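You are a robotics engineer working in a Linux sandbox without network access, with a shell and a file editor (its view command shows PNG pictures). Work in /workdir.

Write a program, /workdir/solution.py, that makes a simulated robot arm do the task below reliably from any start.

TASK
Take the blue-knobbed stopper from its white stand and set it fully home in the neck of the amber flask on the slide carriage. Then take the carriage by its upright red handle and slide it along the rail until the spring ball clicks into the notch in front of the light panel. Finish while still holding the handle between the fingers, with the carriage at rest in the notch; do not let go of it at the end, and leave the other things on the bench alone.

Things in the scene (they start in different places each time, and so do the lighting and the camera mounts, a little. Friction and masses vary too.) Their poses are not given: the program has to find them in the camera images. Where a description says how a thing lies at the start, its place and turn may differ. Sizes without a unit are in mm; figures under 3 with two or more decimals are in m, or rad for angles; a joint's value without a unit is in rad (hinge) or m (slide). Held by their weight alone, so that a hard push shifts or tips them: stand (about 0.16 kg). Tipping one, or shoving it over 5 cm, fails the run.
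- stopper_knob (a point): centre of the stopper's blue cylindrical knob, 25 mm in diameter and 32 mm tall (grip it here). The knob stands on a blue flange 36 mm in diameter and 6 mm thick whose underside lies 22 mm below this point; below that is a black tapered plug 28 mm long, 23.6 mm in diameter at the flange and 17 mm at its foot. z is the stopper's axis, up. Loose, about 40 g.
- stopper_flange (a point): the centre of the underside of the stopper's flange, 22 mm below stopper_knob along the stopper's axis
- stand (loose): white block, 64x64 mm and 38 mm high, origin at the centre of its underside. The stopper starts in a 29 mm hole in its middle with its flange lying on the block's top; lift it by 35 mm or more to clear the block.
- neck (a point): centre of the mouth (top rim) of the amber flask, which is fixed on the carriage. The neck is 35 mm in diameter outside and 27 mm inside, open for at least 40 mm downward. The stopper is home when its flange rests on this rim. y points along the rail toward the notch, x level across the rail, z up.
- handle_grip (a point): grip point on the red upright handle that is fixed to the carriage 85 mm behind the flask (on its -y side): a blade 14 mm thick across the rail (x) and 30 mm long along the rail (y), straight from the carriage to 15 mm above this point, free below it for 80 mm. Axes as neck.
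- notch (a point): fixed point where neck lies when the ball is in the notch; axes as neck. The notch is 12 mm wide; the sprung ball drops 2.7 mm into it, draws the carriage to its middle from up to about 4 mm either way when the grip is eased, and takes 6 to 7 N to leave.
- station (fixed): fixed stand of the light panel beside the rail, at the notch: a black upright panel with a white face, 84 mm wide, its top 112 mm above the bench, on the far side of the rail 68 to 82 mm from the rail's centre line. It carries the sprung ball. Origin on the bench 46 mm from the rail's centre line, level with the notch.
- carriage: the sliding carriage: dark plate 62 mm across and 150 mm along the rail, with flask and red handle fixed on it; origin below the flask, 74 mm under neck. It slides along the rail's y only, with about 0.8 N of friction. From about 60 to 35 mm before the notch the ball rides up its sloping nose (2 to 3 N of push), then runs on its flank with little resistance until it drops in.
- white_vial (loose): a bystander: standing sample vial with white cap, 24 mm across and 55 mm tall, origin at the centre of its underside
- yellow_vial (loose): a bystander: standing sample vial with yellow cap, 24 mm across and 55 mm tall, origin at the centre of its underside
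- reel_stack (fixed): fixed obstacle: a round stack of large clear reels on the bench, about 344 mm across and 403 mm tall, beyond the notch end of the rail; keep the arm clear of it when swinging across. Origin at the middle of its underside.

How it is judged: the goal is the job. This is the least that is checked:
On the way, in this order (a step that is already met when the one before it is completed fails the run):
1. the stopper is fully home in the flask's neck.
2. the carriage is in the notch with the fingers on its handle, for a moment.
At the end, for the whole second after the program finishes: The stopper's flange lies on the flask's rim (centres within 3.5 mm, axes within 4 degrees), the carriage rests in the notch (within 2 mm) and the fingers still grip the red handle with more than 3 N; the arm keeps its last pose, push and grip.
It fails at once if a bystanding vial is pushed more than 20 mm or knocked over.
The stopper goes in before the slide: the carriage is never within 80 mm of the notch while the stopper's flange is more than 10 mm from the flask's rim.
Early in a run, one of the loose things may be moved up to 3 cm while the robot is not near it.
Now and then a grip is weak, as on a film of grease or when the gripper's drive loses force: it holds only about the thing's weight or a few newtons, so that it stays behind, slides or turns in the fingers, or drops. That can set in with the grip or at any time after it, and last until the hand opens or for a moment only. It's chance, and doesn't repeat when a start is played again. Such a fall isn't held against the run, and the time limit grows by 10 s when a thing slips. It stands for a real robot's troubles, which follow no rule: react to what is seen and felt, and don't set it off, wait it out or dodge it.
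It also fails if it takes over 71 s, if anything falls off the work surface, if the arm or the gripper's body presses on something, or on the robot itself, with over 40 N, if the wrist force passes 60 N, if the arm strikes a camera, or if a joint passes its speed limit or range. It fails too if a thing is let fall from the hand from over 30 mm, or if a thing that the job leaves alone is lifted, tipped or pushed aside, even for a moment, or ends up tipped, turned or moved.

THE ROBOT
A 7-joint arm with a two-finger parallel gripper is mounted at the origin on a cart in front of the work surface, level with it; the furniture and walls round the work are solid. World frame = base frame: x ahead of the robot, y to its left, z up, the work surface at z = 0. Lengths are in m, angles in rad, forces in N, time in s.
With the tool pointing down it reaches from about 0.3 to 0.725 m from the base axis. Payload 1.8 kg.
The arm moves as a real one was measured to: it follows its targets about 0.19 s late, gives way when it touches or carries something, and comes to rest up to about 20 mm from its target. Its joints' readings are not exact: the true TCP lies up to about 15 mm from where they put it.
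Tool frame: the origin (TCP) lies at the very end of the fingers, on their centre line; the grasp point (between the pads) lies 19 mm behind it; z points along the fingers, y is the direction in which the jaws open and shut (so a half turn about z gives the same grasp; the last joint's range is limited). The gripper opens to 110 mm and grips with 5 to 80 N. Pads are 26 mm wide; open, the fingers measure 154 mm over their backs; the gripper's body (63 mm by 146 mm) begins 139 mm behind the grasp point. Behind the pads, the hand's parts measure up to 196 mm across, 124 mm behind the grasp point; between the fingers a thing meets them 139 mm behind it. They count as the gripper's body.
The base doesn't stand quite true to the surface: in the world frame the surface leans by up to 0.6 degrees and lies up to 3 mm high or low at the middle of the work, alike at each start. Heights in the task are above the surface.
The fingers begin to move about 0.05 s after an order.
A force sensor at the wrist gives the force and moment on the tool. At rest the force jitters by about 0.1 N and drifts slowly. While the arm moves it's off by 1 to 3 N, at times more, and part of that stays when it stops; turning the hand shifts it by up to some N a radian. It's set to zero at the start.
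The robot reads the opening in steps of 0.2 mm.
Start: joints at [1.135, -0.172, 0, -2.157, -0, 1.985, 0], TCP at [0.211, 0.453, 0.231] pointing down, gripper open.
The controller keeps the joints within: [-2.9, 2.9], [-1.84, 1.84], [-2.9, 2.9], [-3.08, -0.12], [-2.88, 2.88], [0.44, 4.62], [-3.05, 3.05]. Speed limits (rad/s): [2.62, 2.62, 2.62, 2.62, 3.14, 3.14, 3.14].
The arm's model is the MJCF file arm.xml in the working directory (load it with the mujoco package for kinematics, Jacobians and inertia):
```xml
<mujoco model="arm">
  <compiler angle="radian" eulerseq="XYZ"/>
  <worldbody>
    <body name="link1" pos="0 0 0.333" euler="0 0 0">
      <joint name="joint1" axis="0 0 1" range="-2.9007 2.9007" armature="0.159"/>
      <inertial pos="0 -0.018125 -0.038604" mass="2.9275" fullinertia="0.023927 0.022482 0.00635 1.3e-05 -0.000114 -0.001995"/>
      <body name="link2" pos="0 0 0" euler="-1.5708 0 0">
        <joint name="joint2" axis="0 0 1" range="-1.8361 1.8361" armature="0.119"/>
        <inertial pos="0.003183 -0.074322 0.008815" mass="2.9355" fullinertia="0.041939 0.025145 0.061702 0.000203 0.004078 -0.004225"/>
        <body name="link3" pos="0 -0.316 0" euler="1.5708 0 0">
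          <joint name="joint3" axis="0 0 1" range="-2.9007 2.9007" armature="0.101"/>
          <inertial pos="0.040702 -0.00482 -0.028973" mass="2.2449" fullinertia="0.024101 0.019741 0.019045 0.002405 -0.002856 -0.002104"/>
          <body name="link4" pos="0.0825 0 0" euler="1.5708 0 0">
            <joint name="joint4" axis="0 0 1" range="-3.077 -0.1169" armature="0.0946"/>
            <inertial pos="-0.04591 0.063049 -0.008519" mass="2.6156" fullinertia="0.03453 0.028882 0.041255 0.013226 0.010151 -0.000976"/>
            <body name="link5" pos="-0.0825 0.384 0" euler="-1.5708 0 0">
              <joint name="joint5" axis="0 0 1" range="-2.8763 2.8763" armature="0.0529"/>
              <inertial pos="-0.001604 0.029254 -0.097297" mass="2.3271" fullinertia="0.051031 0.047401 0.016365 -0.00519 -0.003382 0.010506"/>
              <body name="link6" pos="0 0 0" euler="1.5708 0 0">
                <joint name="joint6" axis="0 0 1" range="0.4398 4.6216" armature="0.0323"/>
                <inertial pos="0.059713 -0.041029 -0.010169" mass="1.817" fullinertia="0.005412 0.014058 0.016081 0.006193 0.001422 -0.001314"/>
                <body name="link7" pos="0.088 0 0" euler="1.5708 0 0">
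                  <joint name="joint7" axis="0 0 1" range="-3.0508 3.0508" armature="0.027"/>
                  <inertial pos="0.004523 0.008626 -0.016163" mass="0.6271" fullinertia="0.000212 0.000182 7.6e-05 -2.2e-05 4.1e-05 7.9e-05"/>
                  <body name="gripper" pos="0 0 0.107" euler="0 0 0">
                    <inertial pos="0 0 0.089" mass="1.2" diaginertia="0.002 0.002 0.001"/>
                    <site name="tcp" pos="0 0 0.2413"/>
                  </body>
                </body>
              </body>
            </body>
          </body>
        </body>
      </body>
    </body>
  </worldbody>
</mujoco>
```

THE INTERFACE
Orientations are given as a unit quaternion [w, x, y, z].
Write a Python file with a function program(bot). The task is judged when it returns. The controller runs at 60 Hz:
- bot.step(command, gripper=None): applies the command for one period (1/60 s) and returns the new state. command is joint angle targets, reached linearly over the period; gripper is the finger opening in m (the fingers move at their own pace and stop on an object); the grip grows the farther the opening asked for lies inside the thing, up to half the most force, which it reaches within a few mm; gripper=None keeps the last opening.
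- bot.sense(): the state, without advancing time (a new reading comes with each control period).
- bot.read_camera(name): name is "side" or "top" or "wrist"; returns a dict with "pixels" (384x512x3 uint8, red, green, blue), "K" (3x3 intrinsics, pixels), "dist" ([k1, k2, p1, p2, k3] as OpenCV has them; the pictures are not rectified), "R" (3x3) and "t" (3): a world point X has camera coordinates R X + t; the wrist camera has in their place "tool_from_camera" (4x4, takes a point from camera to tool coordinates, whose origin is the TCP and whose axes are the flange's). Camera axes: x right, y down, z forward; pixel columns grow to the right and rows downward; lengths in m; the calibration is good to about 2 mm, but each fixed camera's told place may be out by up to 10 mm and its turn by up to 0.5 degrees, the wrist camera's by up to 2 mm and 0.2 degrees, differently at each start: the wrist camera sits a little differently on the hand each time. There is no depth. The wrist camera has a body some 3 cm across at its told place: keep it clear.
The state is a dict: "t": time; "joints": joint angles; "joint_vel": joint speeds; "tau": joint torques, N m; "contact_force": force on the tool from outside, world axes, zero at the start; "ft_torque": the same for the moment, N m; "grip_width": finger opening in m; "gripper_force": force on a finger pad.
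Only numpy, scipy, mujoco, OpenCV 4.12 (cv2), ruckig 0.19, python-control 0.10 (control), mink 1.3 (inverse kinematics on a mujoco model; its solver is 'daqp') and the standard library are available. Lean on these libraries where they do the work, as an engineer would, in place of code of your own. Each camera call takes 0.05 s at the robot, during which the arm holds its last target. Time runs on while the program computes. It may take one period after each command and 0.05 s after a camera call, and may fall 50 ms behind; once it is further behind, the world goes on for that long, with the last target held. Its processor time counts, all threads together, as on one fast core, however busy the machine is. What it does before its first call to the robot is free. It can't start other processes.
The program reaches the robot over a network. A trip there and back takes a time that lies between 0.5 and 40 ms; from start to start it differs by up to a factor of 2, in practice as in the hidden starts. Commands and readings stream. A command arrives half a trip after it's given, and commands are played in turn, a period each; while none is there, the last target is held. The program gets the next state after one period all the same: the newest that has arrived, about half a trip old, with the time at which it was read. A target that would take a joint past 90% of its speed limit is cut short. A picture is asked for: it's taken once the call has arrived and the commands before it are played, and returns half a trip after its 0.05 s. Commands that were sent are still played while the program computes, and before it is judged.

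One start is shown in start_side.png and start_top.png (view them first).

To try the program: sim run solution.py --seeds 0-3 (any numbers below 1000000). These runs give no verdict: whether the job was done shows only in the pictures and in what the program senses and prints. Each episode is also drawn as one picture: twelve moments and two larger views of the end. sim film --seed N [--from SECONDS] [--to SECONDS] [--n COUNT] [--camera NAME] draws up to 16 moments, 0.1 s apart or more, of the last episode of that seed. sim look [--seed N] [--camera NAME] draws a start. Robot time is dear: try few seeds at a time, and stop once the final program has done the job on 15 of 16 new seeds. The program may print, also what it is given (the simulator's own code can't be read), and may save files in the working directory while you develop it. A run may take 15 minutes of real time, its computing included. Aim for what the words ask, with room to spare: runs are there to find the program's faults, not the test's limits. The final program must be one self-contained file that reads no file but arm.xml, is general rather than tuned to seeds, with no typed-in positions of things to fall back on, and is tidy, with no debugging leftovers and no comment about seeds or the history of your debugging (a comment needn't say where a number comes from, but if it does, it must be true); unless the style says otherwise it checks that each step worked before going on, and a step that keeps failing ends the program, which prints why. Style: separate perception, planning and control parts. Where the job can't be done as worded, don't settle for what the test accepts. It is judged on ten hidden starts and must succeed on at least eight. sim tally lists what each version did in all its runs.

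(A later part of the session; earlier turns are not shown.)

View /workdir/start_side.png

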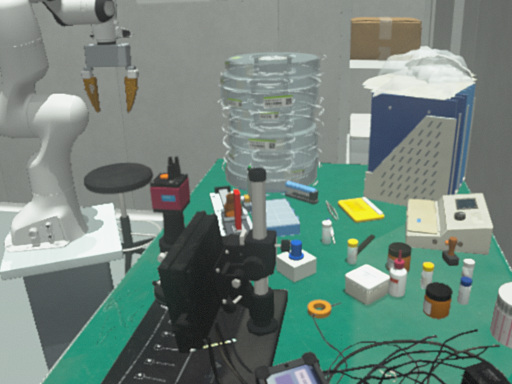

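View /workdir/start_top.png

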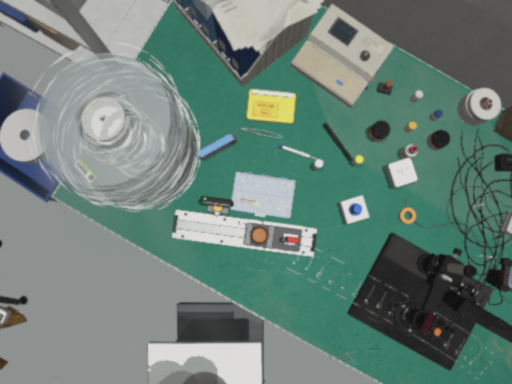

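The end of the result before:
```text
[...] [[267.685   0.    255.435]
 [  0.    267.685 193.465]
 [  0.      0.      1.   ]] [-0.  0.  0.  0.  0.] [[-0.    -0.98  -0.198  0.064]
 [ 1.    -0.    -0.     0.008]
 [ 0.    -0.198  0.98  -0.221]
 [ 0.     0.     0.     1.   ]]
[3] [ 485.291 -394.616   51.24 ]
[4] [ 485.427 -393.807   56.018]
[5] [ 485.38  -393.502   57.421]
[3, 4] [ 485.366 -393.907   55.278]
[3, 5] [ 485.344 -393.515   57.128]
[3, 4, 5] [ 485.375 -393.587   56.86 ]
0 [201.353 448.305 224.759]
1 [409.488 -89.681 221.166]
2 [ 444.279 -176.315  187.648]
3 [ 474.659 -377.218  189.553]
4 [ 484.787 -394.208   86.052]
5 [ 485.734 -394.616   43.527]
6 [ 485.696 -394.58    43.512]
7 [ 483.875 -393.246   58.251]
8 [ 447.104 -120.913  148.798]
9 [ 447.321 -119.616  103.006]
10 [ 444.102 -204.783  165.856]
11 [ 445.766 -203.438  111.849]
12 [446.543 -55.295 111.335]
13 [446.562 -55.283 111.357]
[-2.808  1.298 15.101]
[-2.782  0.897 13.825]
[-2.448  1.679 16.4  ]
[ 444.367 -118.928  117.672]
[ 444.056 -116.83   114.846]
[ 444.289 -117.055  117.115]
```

```bash
cd /workdir; python - <<'E'
p='dev/parts/1_perception.py';s=open(p).read()
a=s.index("        v, u = np.nonzero((patch[:, 1:]");b=s.index("        return Outline(")
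s=s[:a]+'''        pixels = np.r_[row_edges(self.pixels, patch, hidden),
                       row_edges(self.pixels.swapaxes(0, 1), patch.T, hidden.T)[:, ::-1]]
'''+s[b:]
s=s.replace("class View:",'''def row_edges(pixels, patch, hidden):
    """Where the image's rows cross the patch's edge, refined by how the colours mix there."""
    v, u = np.nonzero((patch[:, 1:] != patch[:, :-1]) & (hidden[:, 1:] + hidden[:, :-1] == 0))
    left, a, b, right = (pixels[v, u + step].astype(float) for step in (-1, 0, 1, 2))
    contrast = left - right
    left_share = ((a + b - 2 * right) * contrast).sum(1) / ((contrast ** 2).sum(1) + 1)
    return np.c_[u - 0.5 + np.clip(left_share, 0, 2), v]


class View:''')
s=s.replace('''        self.hsv = cv2.cvtColor(picture["pixels"], cv2.COLOR_RGB2HSV)
''','''        self.pixels = picture["pixels"]
        self.hsv = cv2.cvtColor(self.pixels, cv2.COLOR_RGB2HSV)
''')
open(p,'w').write(s)
E
sh dev/build.sh; cat > dev/cal.py <<'E'
import pickle,numpy as np
exec(open('solution.py').read())
np.set_printoptions(precision=2,suppress=True,linewidth=220)
runs=[]
for f,vi,si,fi in [('dev/p1.pkl',[1,0,2,3,4,5,7],[4,5,6,7,8],[]),('dev/logs/222551974.pkl',[1,2,3,4,5],[3,4,5],[9,10,11])]:
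    log,pics=pickle.load(open(f,'rb'));k=Kinematics();V=[View(c,s,k) for n,c,s in pics];s=spot_slide(V[vi[0]]);O=[]
    for i in vi:
        O+=trace_slide(V[i],s,15);s,k.reading_offsets,mf=calibrate(O,s,k.reading_offsets)
    c=spot_stopper_near(V[si[0]],np.array([.49,-.38,.06]),.1)
    S=[V[i].trace(STOPPER,pose_of(c),15) for i in si];Fl=[V[i].trace(STOPPER,shifted(s.neck,UP*.022),15) for i in fi]
    runs.append((O,S,Fl,s,c,k.reading_offsets.copy()))
names='rk zk rf zf rb zb zs zn rn clip hx hy0 hy1 hz0 hz1 Yx Yz Yw Yl Yh'.split()
g0=np.array([12.5,16,18,-16,23.7,-58,-30,-14,17.5,21,6.5,-99.5,-70.8,-53,45,59.5,-62,8,12,10.5])
def shapes(g):
    p=dict(zip(names,g/1e3))
    return {'stopper':(cylinder(p['rk'],-.016,p['zk']),cylinder(p['rf'],-.022,-.016)),
    'flask':(np.r_[ring(p['rb'],p['zb'],p['clip']),cylinder(p['rb'],-.048,p['zs']),ring(p['rn'],p['zn'])],cylinder(p['rn'],p['zn'],0)),
    'handle':(box((-p['hx'],p['hx']),(p['hy0'],p['hy1']),(p['hz0'],p['hz1'])),),
    'ball holder':(box((-p['Yw'],p['Yw']),(-p['Yl'],p['Yl']),(-p['Yh'],0))+[p['Yx'],0,p['Yz']],)}
def mis(x):
    sh=shapes(x[:20]);out=[]
    for r,(O,S,Fl,s,c,off) in enumerate(runs):
        p=x[20+r*20:40+r*20];sl=Slide(pose_of(p[:3],turn(p[3:6]*(1,1,0))@turn(UP*p[5])),p[6])
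        for oo,f in ((O,lambda o:sl.notch if o.shape is HOLDER else sl.neck),(S,lambda o:pose_of(p[14:17],sl.neck[:3,:3])),(Fl,lambda o:sl.neck@pose_of([p[17],p[18],.022+p[19]]))):
            for o in oo: out.append(Outline(o.view,Shape('',(),0,sh[o.shape.name]),o.rays).misfit(f(o),p[7:14]))
    return out
pr=list(g0);sp=[3]*20
for O,S,Fl,s,c,off in runs:
    pr+=[*s.neck[:3,3],0,0,np.arctan2(-s.along[0],s.along[1]),s.travel,*np.zeros(7),*c,0,0,0];sp+=[.02,.02,.004,.006,.006,.1,.03]+[.012]*7+[.02]*3+[.003,.003,.0001]
x,mf=fit(mis,pr,sp)
print({n:round(float(v),2) for n,v in zip(names,x)},mf)
for r in range(2):
    p=x[20+r*20:40+r*20];print(p[:3]*1e3,np.degrees(p[3:6]),p[6]*1e3,np.degrees(p[7:14]),p[14:]*1e3,'neck-stand',(p[2]-p[16]+.022)*1e3)
print(np.array([[m.mean(),m.std()] for m in mis(x)]).T)
E
OMP_NUM_THREADS=1 python dev/cal.py
```

```text
{'rk': 12.32, 'zk': 14.87, 'rf': 17.7, 'zf': -16.0, 'rb': 23.95, 'zb': -57.9, 'zs': -30.62, 'zn': -13.99, 'rn': 17.26, 'clip': 20.68, 'hx': 6.53, 'hy0': -99.5, 'hy1': -71.04, 'hz0': -54.16, 'hz1': 44.26, 'Yx': 59.07, 'Yz': -61.12, 'Yw': 7.91, 'Yl': 11.52, 'Yh': 14.09} 0.26453002566762457
[ 399.5  -147.84   95.17] [ -0.05   0.41 -10.94] 173.60803126481622 [ 0.02  0.72 -0.05 -0.3   1.17 -0.59  0.38] [ 494.38 -371.13   56.48    0.      0.      0.  ] neck-stand 60.68806019541672
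[ 441.49 -120.36   97.58] [-0.1  -0.03 -0.25] 148.593099037905 [ 0.14  0.18 -0.15 -0.46  1.09 -0.62  0.49] [ 482.68 -391.96   60.52    0.83    2.41   -0.  ] neck-stand 59.05326738961584
[[ 0.01  0.15  0.04  0.02 -0.01 -0.04 -0.01  0.16  0.04 -0.03  0.09 -0.08  0.04 -0.04  0.05 -0.04  0.07 -0.02 -0.01  0.   -0.01  0.   -0.02  0.05  0.12 -0.03 -0.11  0.09  0.05 -0.16 -0.22  0.06  0.02 -0.01 -0.01 -0.01
   0.  ]
 [ 0.29  0.24  0.3   0.21  0.39  0.45  0.33  0.17  0.36  0.3   0.32  0.32  0.27  0.27  0.28  0.27  0.29  0.27  0.16  0.2   0.15  0.15  0.18  0.26  0.27  0.43  0.2   0.26  0.36  0.32  0.41  0.22  0.27  0.26  0.23  0.22
   0.22]]
```

```bash
cd /workdir; cat > dev/v3.py <<'E'
import pickle,numpy as np,matplotlib.pyplot as plt,sys,mujoco
from scipy.signal import savgol_filter as sg
np.set_printoptions(precision=3,suppress=True,linewidth=150)
log,pics=pickle.load(open(sys.argv[1],'rb'))
t=np.array([l[2]['t'] for l in log]);qc=np.array([l[0] for l in log]);g=lambda k:np.array([l[2][k] for l in log]);q,v,tau=g('joints'),g('joint_vel'),g('tau')
m=mujoco.MjModel.from_xml_path('arm.xml');D=mujoco.MjData(m)
acc=sg(v,7,2,deriv=1,delta=1/60,axis=0);fr=[];Js=[];G=[]
for a,b,c,d in zip(q,v,acc,tau):
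    D.qpos[:]=a;D.qvel[:]=b;mujoco.mj_forward(m,D);r=np.zeros(7);mujoco.mj_mulM(m,D,r,c);J=np.zeros((6,7));mujoco.mj_jacBody(m,D,J[:3],J[3:],m.body('gripper').id);Js.append(J);fr.append(d-D.qfrc_bias-r-3.4*J[2]);G.append(D.qfrc_bias.copy())
fr=np.array(fr);Js=np.array(Js)
f,ax=plt.subplots(7,2,figsize=(22,16));k=t<22
for j in range(7):
    ax[j,0].plot(t[k],np.clip(v[k,j],-.05,.05));ax[j,1].plot(t[k],fr[k,j]);ax[j,1].grid()
    print(j,[round(float(np.median(fr[(s*v[:,j]>.008)&(t<17),j])),2) for s in (1,-1)])
K=np.diag([40,30,50,25,35,25,10.])+np.einsum('nij,i,nik->njk',Js,[400,400,400,15,15,15],Js);Dm=np.diag([5.2,7.0,5.0,5.8,3.0,2.4,1.3])+np.einsum('nij,i,nik->njk',Js,[36,36,36,1.7,1.7,1.7],Js)
ii=np.arange(len(t))
for dl in (3,4,5,6,7,8):
    e=np.array([np.interp(ii-dl,ii,qc[:,j]) for j in range(7)]).T-q
    print(dl,(tau-np.array(G)-np.einsum('njk,nk->nj',K,e)+np.einsum('njk,nk->nj',Dm,v)).std(0))
plt.tight_layout();plt.savefig('dev/m.png',dpi=80)
E
python dev/v3.py dev/logs/222551974.pkl
```

View /workdir/dev/m.png

```text
0 [1.05, -0.76]
1 [0.96, -1.45]
2 [0.73, -0.79]
3 [0.75, -0.96]
4 [0.91, -0.73]
5 [0.69, -0.52]
6 [0.37, -0.37]
3 [1.235 0.802 0.828 0.634 0.212 0.187 0.206]
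4 [0.826 0.547 0.578 0.436 0.161 0.134 0.141]
5 [0.458 0.291 0.381 0.246 0.111 0.08  0.077]
6 [0.228 0.126 0.264 0.148 0.041 0.045 0.018]
7 [0.611 0.336 0.5   0.289 0.106 0.086 0.069]
8 [1.009 0.595 0.732 0.485 0.153 0.141 0.132]
```

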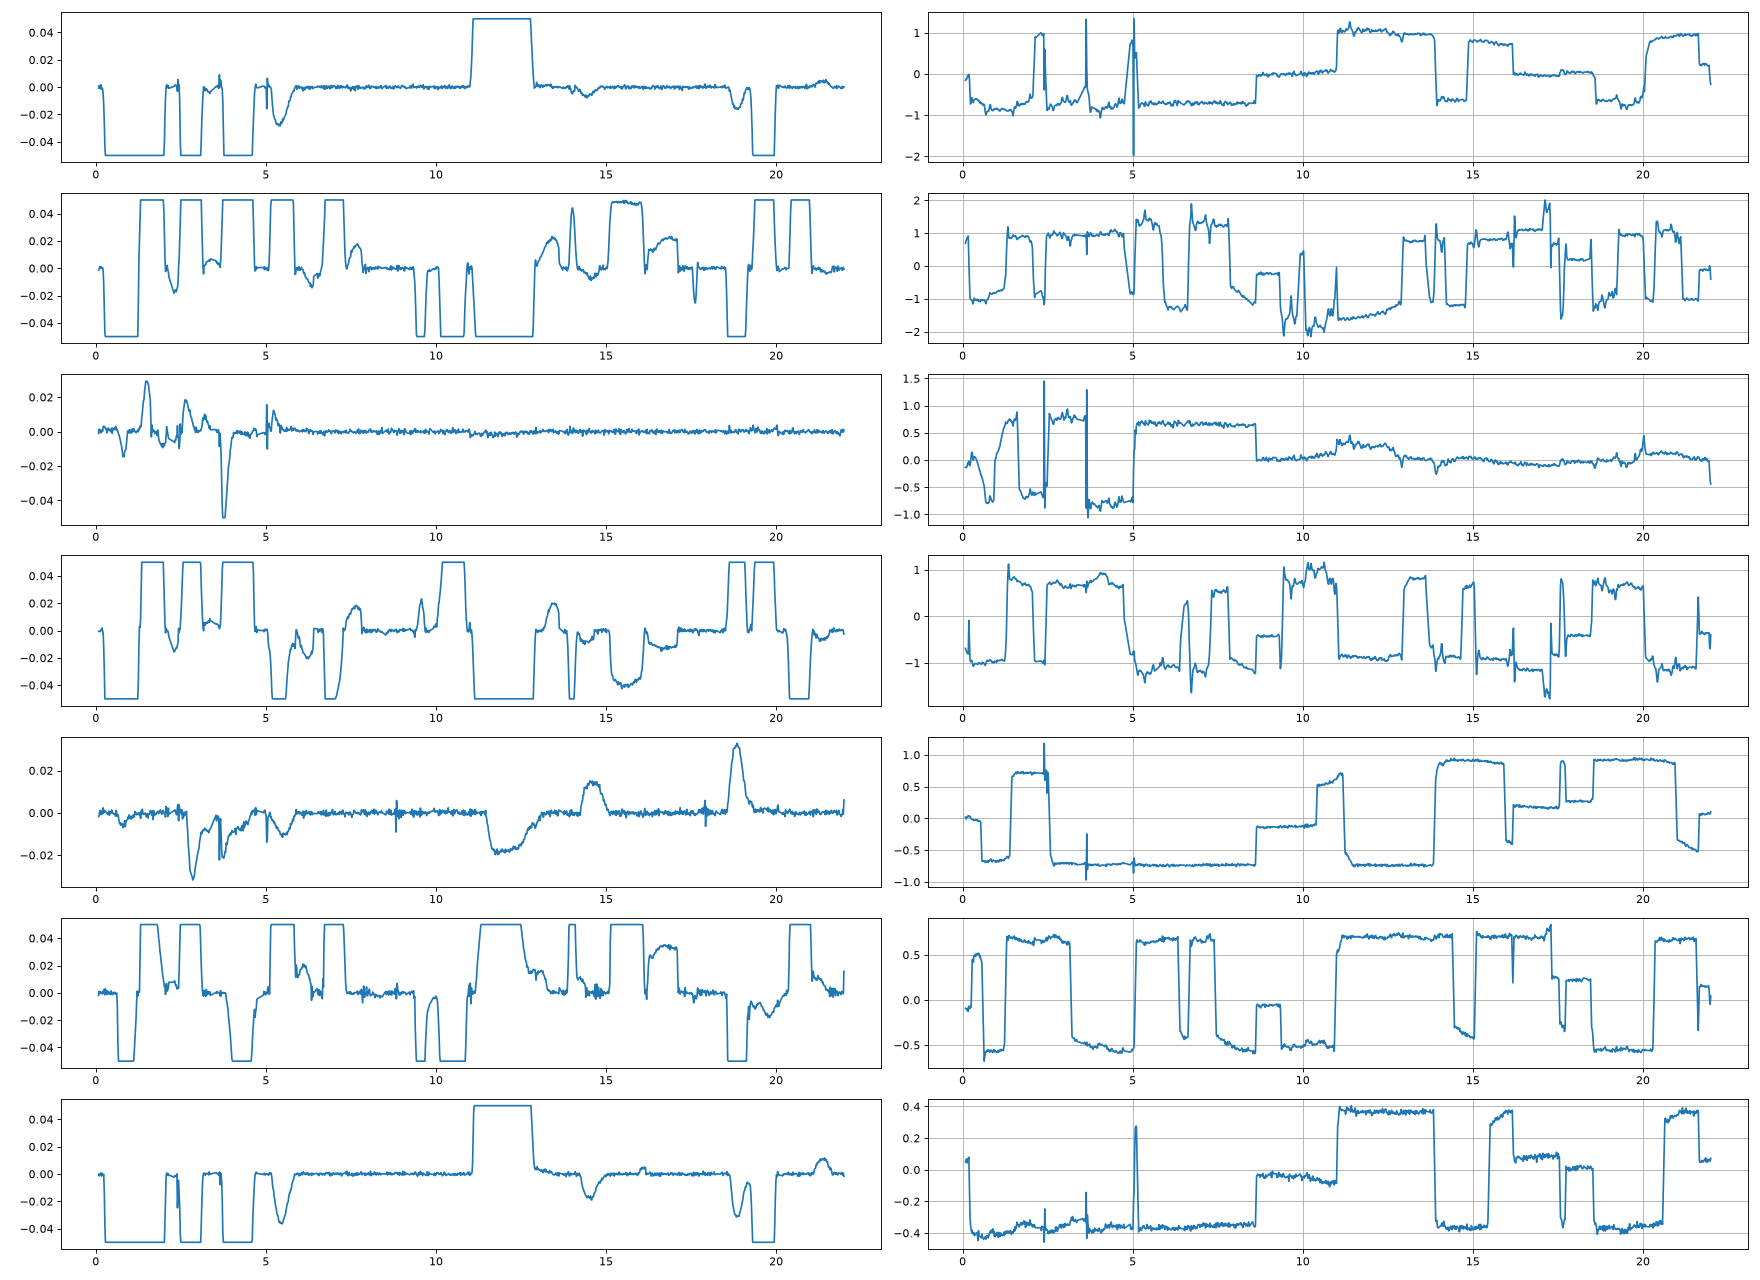

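```bash
cd /workdir; python - <<'E'
def sub(p,*pairs):
    p='dev/parts/'+p;s=open(p).read()
    for a,b in pairs:
        assert a in s,a
        s=s.replace(a,b)
    open(p,'w').write(s)
sub('0_head.py',("        self.elbow_task.set_target(np.zeros(7))\n",""),("        self.tool_task.set_target(mink","        self.elbow_task.set_target(joints)\n        self.tool_task.set_target(mink"),
 ("Joint angles near `joints` that put the tool at `pose`.","Joint angles near `joints` that put the tool at `pose`, leaving joint 3 as it is."))
sub('1_perception.py',("NECK_HEIGHT = 0.104","NECK_HEIGHT = 0.097"),("0.0595, 0.0, -0.062","0.059, 0.0, -0.061"),
 ("cylinder(0.0125, -0.016, 0.016), cylinder(0.018, -0.022, -0.016)","cylinder(0.0123, -0.016, 0.015), cylinder(0.0177, -0.022, -0.016)"),
 ("ring(0.0237, -0.058, 0.021), cylinder(0.0237, -0.048, -0.030), ring(0.0175, -0.014)","ring(0.024, -0.058, 0.0207), cylinder(0.024, -0.048, -0.0306), ring(0.0173, -0.014)"),
 ("cylinder(0.0175, -0.014, 0.0)","cylinder(0.0173, -0.014, 0.0)"),("(-0.0995, -0.0708), (-0.053, HANDLE_TOP)","(-0.0995, -0.071), (-0.054, 0.0443)"),
 ("(-0.012, 0.012), (-0.0105, 0.0)","(-0.0115, 0.0115), (-0.014, 0.0)"),
 ("# Sizes that the task doesn't give were measured in wrist-camera pictures.","# Sizes that the task doesn't give, and those of the shapes (whose edges are bevelled), were\n# measured in wrist-camera pictures."),
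 ("outlines = trace_slide(view, slide, margin=15)","outlines = trace_slide(view, slide)"),("def trace_slide(view, slide, margin=8)","def trace_slide(view, slide)"),
 ("slide.neck, margin, behind","slide.neck, behind"),("slide.neck, margin)","slide.neck)"),("slide.notch, margin)","slide.notch)"),
 ("def trace(self, shape, pose, margin=8, behind=())","def trace(self, shape, pose, behind=())"),("self.silhouette(shape.parts, pose, margin)","self.silhouette(shape.parts, pose, margin=15)"),("guess, margin=15","guess"))
sub('2_planning.py',("TIP_CLEARANCE = 0.004","TIP_CLEARANCE = 0.006"))
sub('3_control.py',("    FRICTION = np.array([0.82, 1.1, 0.74, 0.87, 0.7, 0.6, 0.37])","    FRICTION = np.array([0.85, 0.45, 0.74, 0.87, 0.8, 0.6, 0.37])\n    FRICTION_PER_LOAD = np.array([0, 0.02, 0, 0, 0, 0, 0])"),
 ("FRICTION_SHARE = 0.85 ","FRICTION_SHARE = 0.92 "),("    DELAY_TICKS = 6\n","    DELAY_TICKS = 6\n    PROPORTIONAL_GAIN = 0.5\n"),
 ("flange, tcp, inertial = self","flange, inertial, load = self"),
 ("        error = self.history[0] - self.joints\n","        friction = self.FRICTION + self.FRICTION_PER_LOAD * np.abs(load)\n\n        error = self.history[0] - self.joints\n"),
 ("@ flange\n\n        friction","@ flange\n        friction"),
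 ("        if touching:\n","        if touching:\n            trust = 0.0\n"),
 ("-self.FRICTION, self.FRICTION)","-friction / 2, friction / 2)"),
 ("self.friction += np.clip(self.direction - self.friction, -0.5, 0.5)","self.lean += np.clip(self.direction - self.lean, -0.5, 0.5)"),("self.friction = np.zeros(7)","self.lean = np.zeros(7)"),
 (" + tcp.T @ push\n","\n"),("self.FRICTION * self.friction","friction * self.lean"),(", push=(0, 0, 0)",""),
 ("        target = reference + np.linalg.solve(stiffness, torque) - self.kinematics.reading_offsets\n        self.state = self.bot.step(target, gripper)","        target = reference + np.linalg.solve(stiffness, torque) + self.PROPORTIONAL_GAIN * trust * error\n        self.state = self.bot.step(target - self.kinematics.reading_offsets, gripper)"))
sub('0_head.py',("Flange Jacobian, TCP position Jacobian, and the inertial torque of an acceleration.","The flange's Jacobian, the torque that an acceleration takes, and the joints' load."),
 ("flange, tcp, inertial = np.zeros((6, 7)), np.zeros((3, 7)), np.zeros(7)","flange, inertial = np.zeros((6, 7)), np.zeros(7)"),("        mujoco.mj_jacSite(self.model, self.data, tcp, None, 0)\n",""),("return flange, tcp, inertial","return flange, inertial, self.data.qfrc_bias.copy()"))
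sub('4_arm.py',(", push=(0, 0, 0)",""),(", touching, push)",", touching)"),
 ("        self.set_fingers(width - self.SQUEEZE, touching=True)\n","        self.set_fingers(min(self.opening, width + 0.012), touching=True, wait=0)\n        self.set_fingers(width - self.SQUEEZE, touching=True, speed=0.04)\n"),
 ("speed=0.12):","speed=0.15, wait=0.2):"),("self.hold(0.25, touching)","self.hold(wait, touching)"),
 ('''    def holds(self, width):
        return abs(self.state["grip_width"] - width) < 0.004 and self.state["gripper_force"] > self.FIRM_GRIP
''','''    def spans(self, width):
        """Whether the closed fingers are held apart by something of this width."""
        return self.opening < width and abs(self.state["grip_width"] - width) < 0.004

    def holds(self, width):
        return self.spans(width) and self.state["gripper_force"] > self.FIRM_GRIP
'''),("< 0.008:","< 0.012:"))
sub('../tail.py',("    b = B()\n","    b = B()\n    refs = []; _step = Servo.step\n    def step(s, *a, **k):\n        _step(s, *a, **k); refs.append((s.history[0].copy(), s.joints, s.integral.copy()))\n    Servo.step = step\n"),("pickle.dump((log, pics), open(name, 'wb'))","pickle.dump((log, pics), open(name, 'wb')); pickle.dump(refs, open(name + '.ref', 'wb'))"))
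E
cat > dev/parts/5_task.py <<'E'

# ======================================================================================
# The task
# ======================================================================================

class Job:
    OPEN = 0.06
    TRAVEL_HEIGHT = 0.075   # of the fingertips over the neck: clear of the handle and the panel

    def __init__(self, bot, kinematics):
        self.arm = Arm(bot, kinematics)
        self.slide = None
        self.knob = None        # where the stopper was last known to be
        self.held = None        # the stopper's pose in the tool frame, while it's in the hand

    def say(self, message):
        print(f"[{self.arm.state['t']:5.1f} s] {message}")

    def run(self):
        self.attempt("finding the things", self.spot_things, tries=3)
        self.attempt("surveying the slide", self.survey, tries=2)
        self.attempt("seating the stopper", self.seat_stopper, tries=6)
        self.attempt("sliding the carriage", self.slide_to_notch, tries=5)

    def attempt(self, name, step, tries):
        for _ in range(tries):
            try:
                step()
            except Setback as setback:
                reason = str(setback)
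                self.say(f"{name}: {reason}")
            else:
                self.say(f"{name}: done")
                return
        raise Failure(f"{name} failed {tries} times, the last because {reason}")

    def rise(self):
        """Straight up to the height at which the hand may travel."""
        lift = self.slide.neck[2, 3] + self.TRAVEL_HEIGHT - self.arm.aim[2, 3]
        if lift > 0.002:
            self.arm.move(shifted(self.arm.aim, lift * UP), speed=0.2)

    def update_slide(self, view):
        slide = relocate_slide(view, self.slide)
        if slide is None:
            raise Setback("the carriage can't be made out")
        self.say(f"  neck moved {(slide.neck-self.slide.neck)[:3,3]*1e3} travel {slide.travel*1e3:.2f}") #DBG
        self.slide = slide

    # ---- Survey ----------------------------------------------------------------------

    def spot_things(self):
        top = self.arm.look("top")
        self.slide, self.knob = spot_slide(top), spot_stopper_on_stand(top)
        if self.slide is None or self.knob is None:
            self.arm.hold(0.3)
            raise Setback(f"the top camera doesn't show the {'slide' if self.slide is None else 'stopper'}")

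    def survey(self):
        """Look from three places, and fit both the slide and the arm's reading errors."""
        arm, outlines = self.arm, []
        first = hand_at(self.slide, across=-0.02, along=0.01, up=0.125)
        second = hand_at(self.slide, across=0.01, along=-0.075, up=0.09)
        third = pose_of(self.knob + 0.13 * UP + 0.01 * self.slide.along, first[:3, :3])
        for stop in (first, second, third):
            arm.move(stop, speed=0.45, acceleration=0.9, via=swing_via(arm.aim, stop))
            arm.settle(tolerance=0.01)
            view = arm.look()
            guess = (stop is first and spot_slide(view)) or self.slide
            outlines += trace_slide(view, guess)
            if {o.shape.name for o in outlines} != {FLASK.name, HANDLE.name, HOLDER.name}:
                raise Setback("the wrist camera doesn't show the whole slide")
            slide, offsets, misfit = calibrate(outlines, guess, arm.kinematics.reading_offsets)
            self.say(f"  cal {len(outlines)} {slide.neck[:3,3]} {slide.travel:.4f} {np.degrees(offsets)} {misfit:.2f}") #DBG
            if misfit > GOOD_FIT:
                raise Setback("the views of the slide disagree")
            self.slide = slide
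            arm.servo.recalibrate(offsets)
        self.knob[2] = self.slide.neck[2, 3] - NECK_HEIGHT + STAND_HEIGHT + KNOB_OVER_FLANGE

    # ---- The stopper -----------------------------------------------------------------

    def seat_stopper(self):
        if not self.arm.spans(KNOB_WIDTH):
            stopper = self.find_stopper()
            if self.is_home(stopper):
                return
            self.pick_up(stopper)
        self.carry()
        self.insert()
        self.release_and_check()

    def find_stopper(self):
        """The stopper's pose, from a look at travel height and a close one."""
        arm = self.arm
        arm.opening = self.OPEN
        self.rise()
        far = arm.look()
        knob = spot_stopper_near(far, self.knob, within=0.07)
        if knob is None:
            raise Setback("the stopper isn't in sight")
        guess = pose_of(knob, self.slide.neck[:3, :3])
        arm.move(shifted(guess @ KNOB_GRASP, 0.045 * UP))
        arm.settle()
        stopper = locate_stopper([far, arm.look()], guess, (0.02, 0.02, 0.003), (0.005, 0.005))
        if stopper is None:
            raise Setback("the stopper's pose can't be made out")
        self.say(f"  stopper {stopper[:3,3]*1e3} prior z {self.knob[2]*1e3:.1f}") #DBG
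        self.knob = stopper[:3, 3].copy()
        return stopper

    def is_home(self, stopper):
        in_neck = np.linalg.inv(self.slide.neck) @ stopper
        flange = place(in_neck, -KNOB_OVER_FLANGE * UP)
        self.say(f"  seat {flange*1e3} {np.degrees(in_neck[:2,2])}") #DBG
        return np.hypot(*flange[:2]) < 0.003 and abs(flange[2]) < 0.003 and angle_between(in_neck[:3, 2], UP) < 0.06

    def pressed(self, direction, force):
        """A condition: the force on the tool has grown by this much along `direction`."""
        start = self.arm.force
        return lambda: (self.arm.force - start) @ direction > force

    def measure_held(self, view, slid):
        """Update the stopper's pose in the hand; returns how far it has moved there."""
        tool = view.tool_pose()
        stopper = locate_stopper([view], tool @ self.held, (0.002, 0.001 if slid else 0.003, 0.012 if slid else 0.001), (0.1, 0.005))
        if stopper is None:
            return np.inf
        before, self.held = self.held, np.linalg.inv(tool) @ stopper
        self.say(f"  held {self.held[:3,3]*1e3} {np.degrees(self.held[:2,2])} w {self.arm.state['grip_width']*1e3:.1f} f {self.arm.state['gripper_force']:.1f}") #DBG
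        return np.linalg.norm((self.held - before)[:3, 3])

    def pick_up(self, stopper):
        """Grip the knob and lift the stopper; if the grip is poor, put it back."""
        arm, grasp = self.arm, stopper @ KNOB_GRASP
        if not arm.move(grasp, speed=0.08, until=self.pressed(UP, 6.0)):
            arm.yield_to_contact()
            raise Setback("a fingertip met something on the way to the knob")
        arm.settle(tolerance=0.0012)
        firm = arm.grip(KNOB_WIDTH)
        if firm:
            self.held = np.linalg.inv(arm.pose) @ stopper
            self.measure_held(arm.look(), slid=False)
            arm.move(shifted(grasp, 0.015 * UP), speed=0.08)
            arm.hold(0.15)
            firm = self.measure_held(arm.look(), slid=True) < 0.003 and arm.holds(KNOB_WIDTH)
        if firm:
            height = tool_for_flange_gap(self.slide, self.held, CARRY_GAP)[2, 3]
            firm = arm.move(shifted(grasp, (height - grasp[2, 3]) * UP), speed=0.15, acceleration=0.5,
                            until=lambda: not arm.holds(KNOB_WIDTH))
        if not firm:
            if arm.spans(KNOB_WIDTH):
                arm.move(grasp, speed=0.1, until=self.pressed(UP, 4.0))
                arm.hold(0.1, touching=True)
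            arm.set_fingers(self.OPEN, touching=True)
            raise Setback("the grip on the knob was poor")

    def check_still_held(self):
        if not self.arm.spans(KNOB_WIDTH):
            self.knob[:2] = self.arm.pose[:2, 3]
            raise Setback("the stopper fell from the fingers")

    def carry(self):
        """Bring the stopper over the neck, and measure both afresh in one picture."""
        arm = self.arm
        hover = tool_for_flange_gap(self.slide, self.held, CARRY_GAP)
        arm.move(hover, speed=0.25, acceleration=0.5, via=carry_via(self.slide, arm.aim, hover),
                 until=lambda: not arm.spans(KNOB_WIDTH))
        self.check_still_held()
        arm.settle()
        view = arm.look()
        self.check_still_held()
        if self.measure_held(view, slid=True) == np.inf:
            raise Setback("the stopper's pose in the hand can't be made out")
        self.update_slide(view)

    def insert(self):
        """Lower the plug into the neck until the flange presses on the rim."""
        arm = self.arm

        def at_gap(gap):
            return tool_for_flange_gap(self.slide, self.held, gap)

        arm.move(at_gap(PLUG_LENGTH + 0.005), speed=0.06)
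        arm.settle(tolerance=0.0015, patience=0.6)
        self.check_still_held()
        pressed = self.pressed(UP, 4.0)
        if arm.move(at_gap(0.004), speed=0.04, until=pressed):
            arm.move(at_gap(-0.018), speed=0.015, until=pressed, touching=True)
        arm.hold(0.1, touching=True)
        gap = (arm.pose - at_gap(0.0))[2, 3]
        self.say(f"  inserted {(arm.pose - at_gap(0.0))[:3,3]*1e3} {arm.force}") #DBG
        arm.yield_to_contact()
        if gap > 0.008:
            arm.move(shifted(arm.aim, (CARRY_GAP - gap) * UP), speed=0.08)
            raise Setback(f"the plug stuck with the flange {1000 * gap:.0f} mm above the rim")

    def release_and_check(self):
        """Let go, and see from two sides that the flange lies on the rim."""
        arm = self.arm
        arm.set_fingers(self.OPEN, touching=True)
        close = arm.look()
        home = self.slide.neck @ pose_of(KNOB_OVER_FLANGE * UP)
        self.knob = home[:3, 3].copy()
        self.rise()
        arm.move(hand_at(self.slide, along=HANDLE_GRIP[1], up=self.TRAVEL_HEIGHT))
        arm.settle()
        behind = arm.look()
        self.update_slide(behind)
        stopper = locate_stopper([close, behind], home, (0.01, 0.01, 0.01), (0.2, 0.2))
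        if stopper is None or not self.is_home(stopper):
            raise Setback("the stopper isn't home")

    # ---- The carriage ----------------------------------------------------------------

    def slide_to_notch(self):
        arm = self.arm
        self.take_handle()
        if self.slide.travel > 0.025:
            self.push_carriage(self.slide.travel - 0.02, speed=0.06)
        for _ in range(3):
            if abs(self.slide.travel) < 0.001:
                break
            # The soft arm lags by a few mm under the ball's drag; the notch stops the excess.
            self.push_carriage(self.slide.travel + np.copysign(0.003, self.slide.travel), speed=0.015)
        else:
            if abs(self.slide.travel) > 0.001:
                raise Setback(f"the carriage stays {1000 * self.slide.travel:.1f} mm from the notch")
        arm.hold(0.3, touching=True)
        self.update_slide(arm.look())
        self.say(f"  end force {arm.force} w {self.arm.state['grip_width']*1e3:.1f} f {self.arm.state['gripper_force']:.1f}") #DBG
        if abs(self.slide.travel) > 0.0012 or not arm.holds(HANDLE_WIDTH):
            raise Setback("the carriage or the grip didn't stay put")

    def take_handle(self):
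        arm = self.arm
        if arm.opening < self.OPEN:
            arm.set_fingers(self.OPEN, touching=True)
            self.update_slide(arm.look())
        grasp = handle_grasp(self.slide)
        if np.linalg.norm((grasp - arm.aim)[:2, 3]) > 0.01 and arm.aim[2, 3] > grasp[2, 3] + 0.02:
            self.rise()
            arm.move(hand_at(self.slide, along=HANDLE_GRIP[1], up=self.TRAVEL_HEIGHT))
        arm.move(grasp, speed=0.1)
        arm.settle(tolerance=0.001)
        if not arm.grip(HANDLE_WIDTH):
            raise Setback("the grip on the handle was poor")

    def push_carriage(self, distance, speed):
        """Move the carriage along the rail, stop pressing, and see where it is."""
        arm, before = self.arm, self.arm.pose
        arm.move(shifted(before, distance * self.slide.along), speed=speed, touching=True,
                 until=lambda: not arm.spans(HANDLE_WIDTH))
        arm.hold(0.3, touching=True)
        arm.yield_to_contact()
        arm.hold(0.1, touching=True)
        self.slide = self.slide.advanced((arm.pose - before)[:3, 3] @ self.slide.along)
        self.update_slide(arm.look())
        slip = (arm.pose - handle_grasp(self.slide))[:3, 3] @ self.slide.along
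        self.say(f"  slip {slip*1e3:.1f} force {arm.force}") #DBG
        if abs(slip) > 0.006 or not arm.holds(HANDLE_WIDTH):
            raise Setback("the handle slipped in the fingers")


def program(bot):
    kinematics = Kinematics()
    try:
        Job(bot, kinematics).run()
    except Failure as failure:
        print(f"Stopped: {failure}")
E
python - <<'E'
p='/workdir/dev/parts/2_planning.py';s=open(p).read()
s=s.replace('''    middle = unit(''','''    """A point that tucks the arm in, if it has to swing far round its base."""
    if angle_between(start[:2, 3], goal[:2, 3]) < 0.8:
        return None
    middle = unit(''').replace("GRASP_DEPTH = 0.019\n","GRASP_DEPTH = 0.019\nCARRY_GAP = PLUG_LENGTH + 0.020     # between flange and rim while the stopper is carried\n")
open(p,'w').write(s)
E
cat > dev/build.sh <<'E'
cd /workdir; cat dev/parts/*.py | grep -v '#DBG' > solution.py; cat dev/parts/*.py dev/tail.py > dev/logged.py
E
sh dev/build.sh; sim run dev/logged.py --seeds 2-4
```

```text
seed 2: ran (27.21 s, 0.12 s of it while the program computed)
  peaks (forces smoothed over 0.04 s; joint_speed as a share of its limit): {'wrist_N': 5.61, 'joint_speed': 0.47}
  printed:
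    [  0.0 s] finding the things: done
    [  2.7 s]   cal 3 [ 0.448 -0.198  0.097] 0.1688 [-0.054  0.345 -0.298 -0.295  0.858 -0.243 -0.017] 0.22
    [  3.7 s]   cal 6 [ 0.443 -0.196  0.097] 0.1685 [ 0.01   0.08  -0.513 -0.477  0.985 -0.799  0.312] 0.26
    [  4.9 s]   cal 8 [ 0.45  -0.19   0.096] 0.1689 [-0.098  0.532  0.389 -0.203  1.439 -0.395  0.051] 0.27
    [  4.9 s] surveying the slide: done
    [  6.2 s]   stopper [ 523.803 -410.719   59.817] prior z 58.9
    [  6.2 s]   seat [ 105.26  -207.557  -58.272] [-0.139  0.109]
    [  8.4 s]   held [-0.723 -0.549 -9.456] [0.315 0.023] w 21.8 f 40.0
    [  9.1 s]   held [-0.78  -0.402 -9.061] [-0.446  0.004] w 21.8 f 40.0
    [ 12.0 s]   held [-0.899 -0.542 -9.668] [1.406 0.011] w 21.8 f 40.0
    [ 12.0 s]   neck moved [-0.192 -0.049  0.188] travel 168.50
    [ 14.3 s]   inserted [ 1.004 -0.214  2.114] [-1.161  1.055  4.987]
    [ 16.9 s]   neck moved [-0.055 -0.103 -0.559] travel 168.62
    [ 16.9 s]   seat [0.912 0.117 2.167] [-0.123  1.066]
    [ 16.9 s] seating the stopper: done
    [ 22.5 s]   neck moved [-0.338 -0.39   0.31 ] travel 27.32
    [ 22.5 s]   slip 0.5 force [-1.723 -0.145  1.754]
    [ 25.4 s]   neck moved [ 0.009  0.042 -0.494] travel -0.01
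    [ 25.4 s]   slip 0.5 force [-0.15   0.877  0.164]
    [ 25.7 s]   neck moved [-0.021  0.046 -0.038] travel -0.01
    [ 25.7 s]   end force [-0.229  0.491  0.325] w 12.1 f 40.0
    [ 25.7 s] sliding the carriage: done
    /workdir/dev/logs/222882951.pkl
seed 3: ran (26.76 s, 0.24 s of it while the program computed)
  peaks (forces smoothed over 0.04 s; joint_speed as a share of its limit): {'wrist_N': 5.39, 'joint_speed': 0.48}
  printed:
    [  0.0 s] finding the things: done
    [  2.5 s]   cal 3 [ 0.448 -0.172  0.098] 0.1401 [-0.042  0.345 -0.359 -0.313  0.962 -0.122 -0.027] 0.19
    [  3.6 s]   cal 6 [ 0.442 -0.171  0.098] 0.1395 [ 0.012 -0.017 -0.409 -0.61   0.906 -0.598  0.538] 0.25
    [  4.9 s]   cal 8 [ 0.444 -0.168  0.096] 0.1399 [-0.031  0.286 -0.133 -0.534  1.094 -0.434  0.405] 0.26
    [  4.9 s] surveying the slide: done
    [  6.3 s]   stopper [ 496.703 -428.68    59.624] prior z 59.5
    [  6.3 s]   seat [  73.201 -255.146  -59.667] [0.022 0.041]
    [  8.2 s]   held [ -0.086  -1.044 -10.463] [0.044 0.073] w 21.8 f 40.0
    [  8.9 s]   held [ -0.097  -0.89  -10.157] [-0.3   -0.013] w 21.8 f 40.0
    [ 11.9 s]   held [ -0.22   -1.128 -10.42 ] [ 0.058 -0.005] w 21.8 f 40.0
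    [ 11.9 s]   neck moved [0.082 0.089 0.337] travel 140.00
    [ 14.4 s]   inserted [ 1.171 -0.048 -0.14 ] [-1.795  0.851  4.658]
    [ 17.0 s]   neck moved [-0.029  0.129 -0.367] travel 139.89
    [ 17.0 s]   seat [1.178 0.07  0.447] [-0.06  -0.211]
    [ 17.0 s] seating the stopper: done
    [ 22.1 s]   neck moved [0.125 0.113 0.227] travel 25.91
    [ 22.1 s]   slip 0.1 force [-1.468 -0.067  0.831]
    [ 24.8 s]   neck moved [-0.061 -0.081 -0.196] travel -0.00
    [ 24.8 s]   slip 0.1 force [-0.413  0.717 -0.126]
    [ 25.2 s]   neck moved [ 0.016 -0.008 -0.044] travel -0.08
    [ 25.2 s]   end force [-0.492  0.481 -0.208] w 12.1 f 40.0
    [ 25.2 s] sliding the carriage: done
    /workdir/dev/logs/222881116.pkl
seed 4: ran (26.02 s, 0.28 s of it while the program computed)
  peaks (forces smoothed over 0.04 s; joint_speed as a share of its limit): {'wrist_N': 5.5, 'joint_speed': 0.48}
  printed:
    [  0.0 s] finding the things: done
    [  2.3 s]   cal 3 [ 0.405 -0.19   0.097] 0.1304 [-0.025  0.276 -0.371 -0.223  0.723 -0.296 -0.019] 0.19
    [  3.4 s]   cal 6 [ 0.4   -0.187  0.096] 0.1300 [-0.004  0.057 -0.267 -0.423  0.889 -0.787  0.767] 0.25
    [  4.7 s]   cal 8 [ 0.4   -0.184  0.095] 0.1303 [-0.024  0.17  -0.153 -0.512  1.095 -0.757  0.493] 0.28
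    [  4.7 s] surveying the slide: done
    [  6.2 s]   stopper [ 468.312 -433.717   59.237] prior z 58.1
    [  6.2 s]   seat [ 111.931 -232.976  -58.646] [-0.044 -0.046]
    [  8.1 s]   held [  0.258  -0.944 -10.415] [0.144 0.066] w 21.8 f 40.0
    [  8.8 s]   held [  0.307  -0.812 -10.511] [-0.418 -0.06 ] w 21.8 f 40.0
    [ 11.7 s]   held [  0.076  -0.778 -10.504] [0.441 0.022] w 21.8 f 40.0
    [ 11.7 s]   neck moved [ 0.071 -0.319 -0.31 ] travel 130.40
    [ 14.1 s]   inserted [ 1.539 -0.873  1.36 ] [-0.708  0.889  5.071]
    [ 16.7 s]   neck moved [0.111 0.057 0.001] travel 130.43
    [ 16.7 s]   seat [ 1.244 -0.402  1.283] [-0.006  0.241]
    [ 16.7 s] seating the stopper: done
    [ 21.5 s]   neck moved [0.16  0.11  0.451] travel 25.78
    [ 21.5 s]   slip -0.2 force [-0.485 -0.258  0.623]
    [ 24.3 s]   neck moved [-0.033 -0.025 -0.296] travel 0.26
    [ 24.3 s]   slip -0.2 force [-0.311  0.323  0.81 ]
    [ 24.6 s]   neck moved [-0.015 -0.028 -0.085] travel 0.28
    [ 24.6 s]   end force [-0.493  0.022  0.829] w 12.1 f 40.0
    [ 24.6 s] sliding the carriage: done
    /workdir/dev/logs/222883507.pkl
seed 2 drawn, picture: /workdir/pics/film_6_2.png
seed 3 drawn, picture: /workdir/pics/film_6_3.png
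seed 4 drawn, picture: /workdir/pics/film_6_4.png
3 run
```

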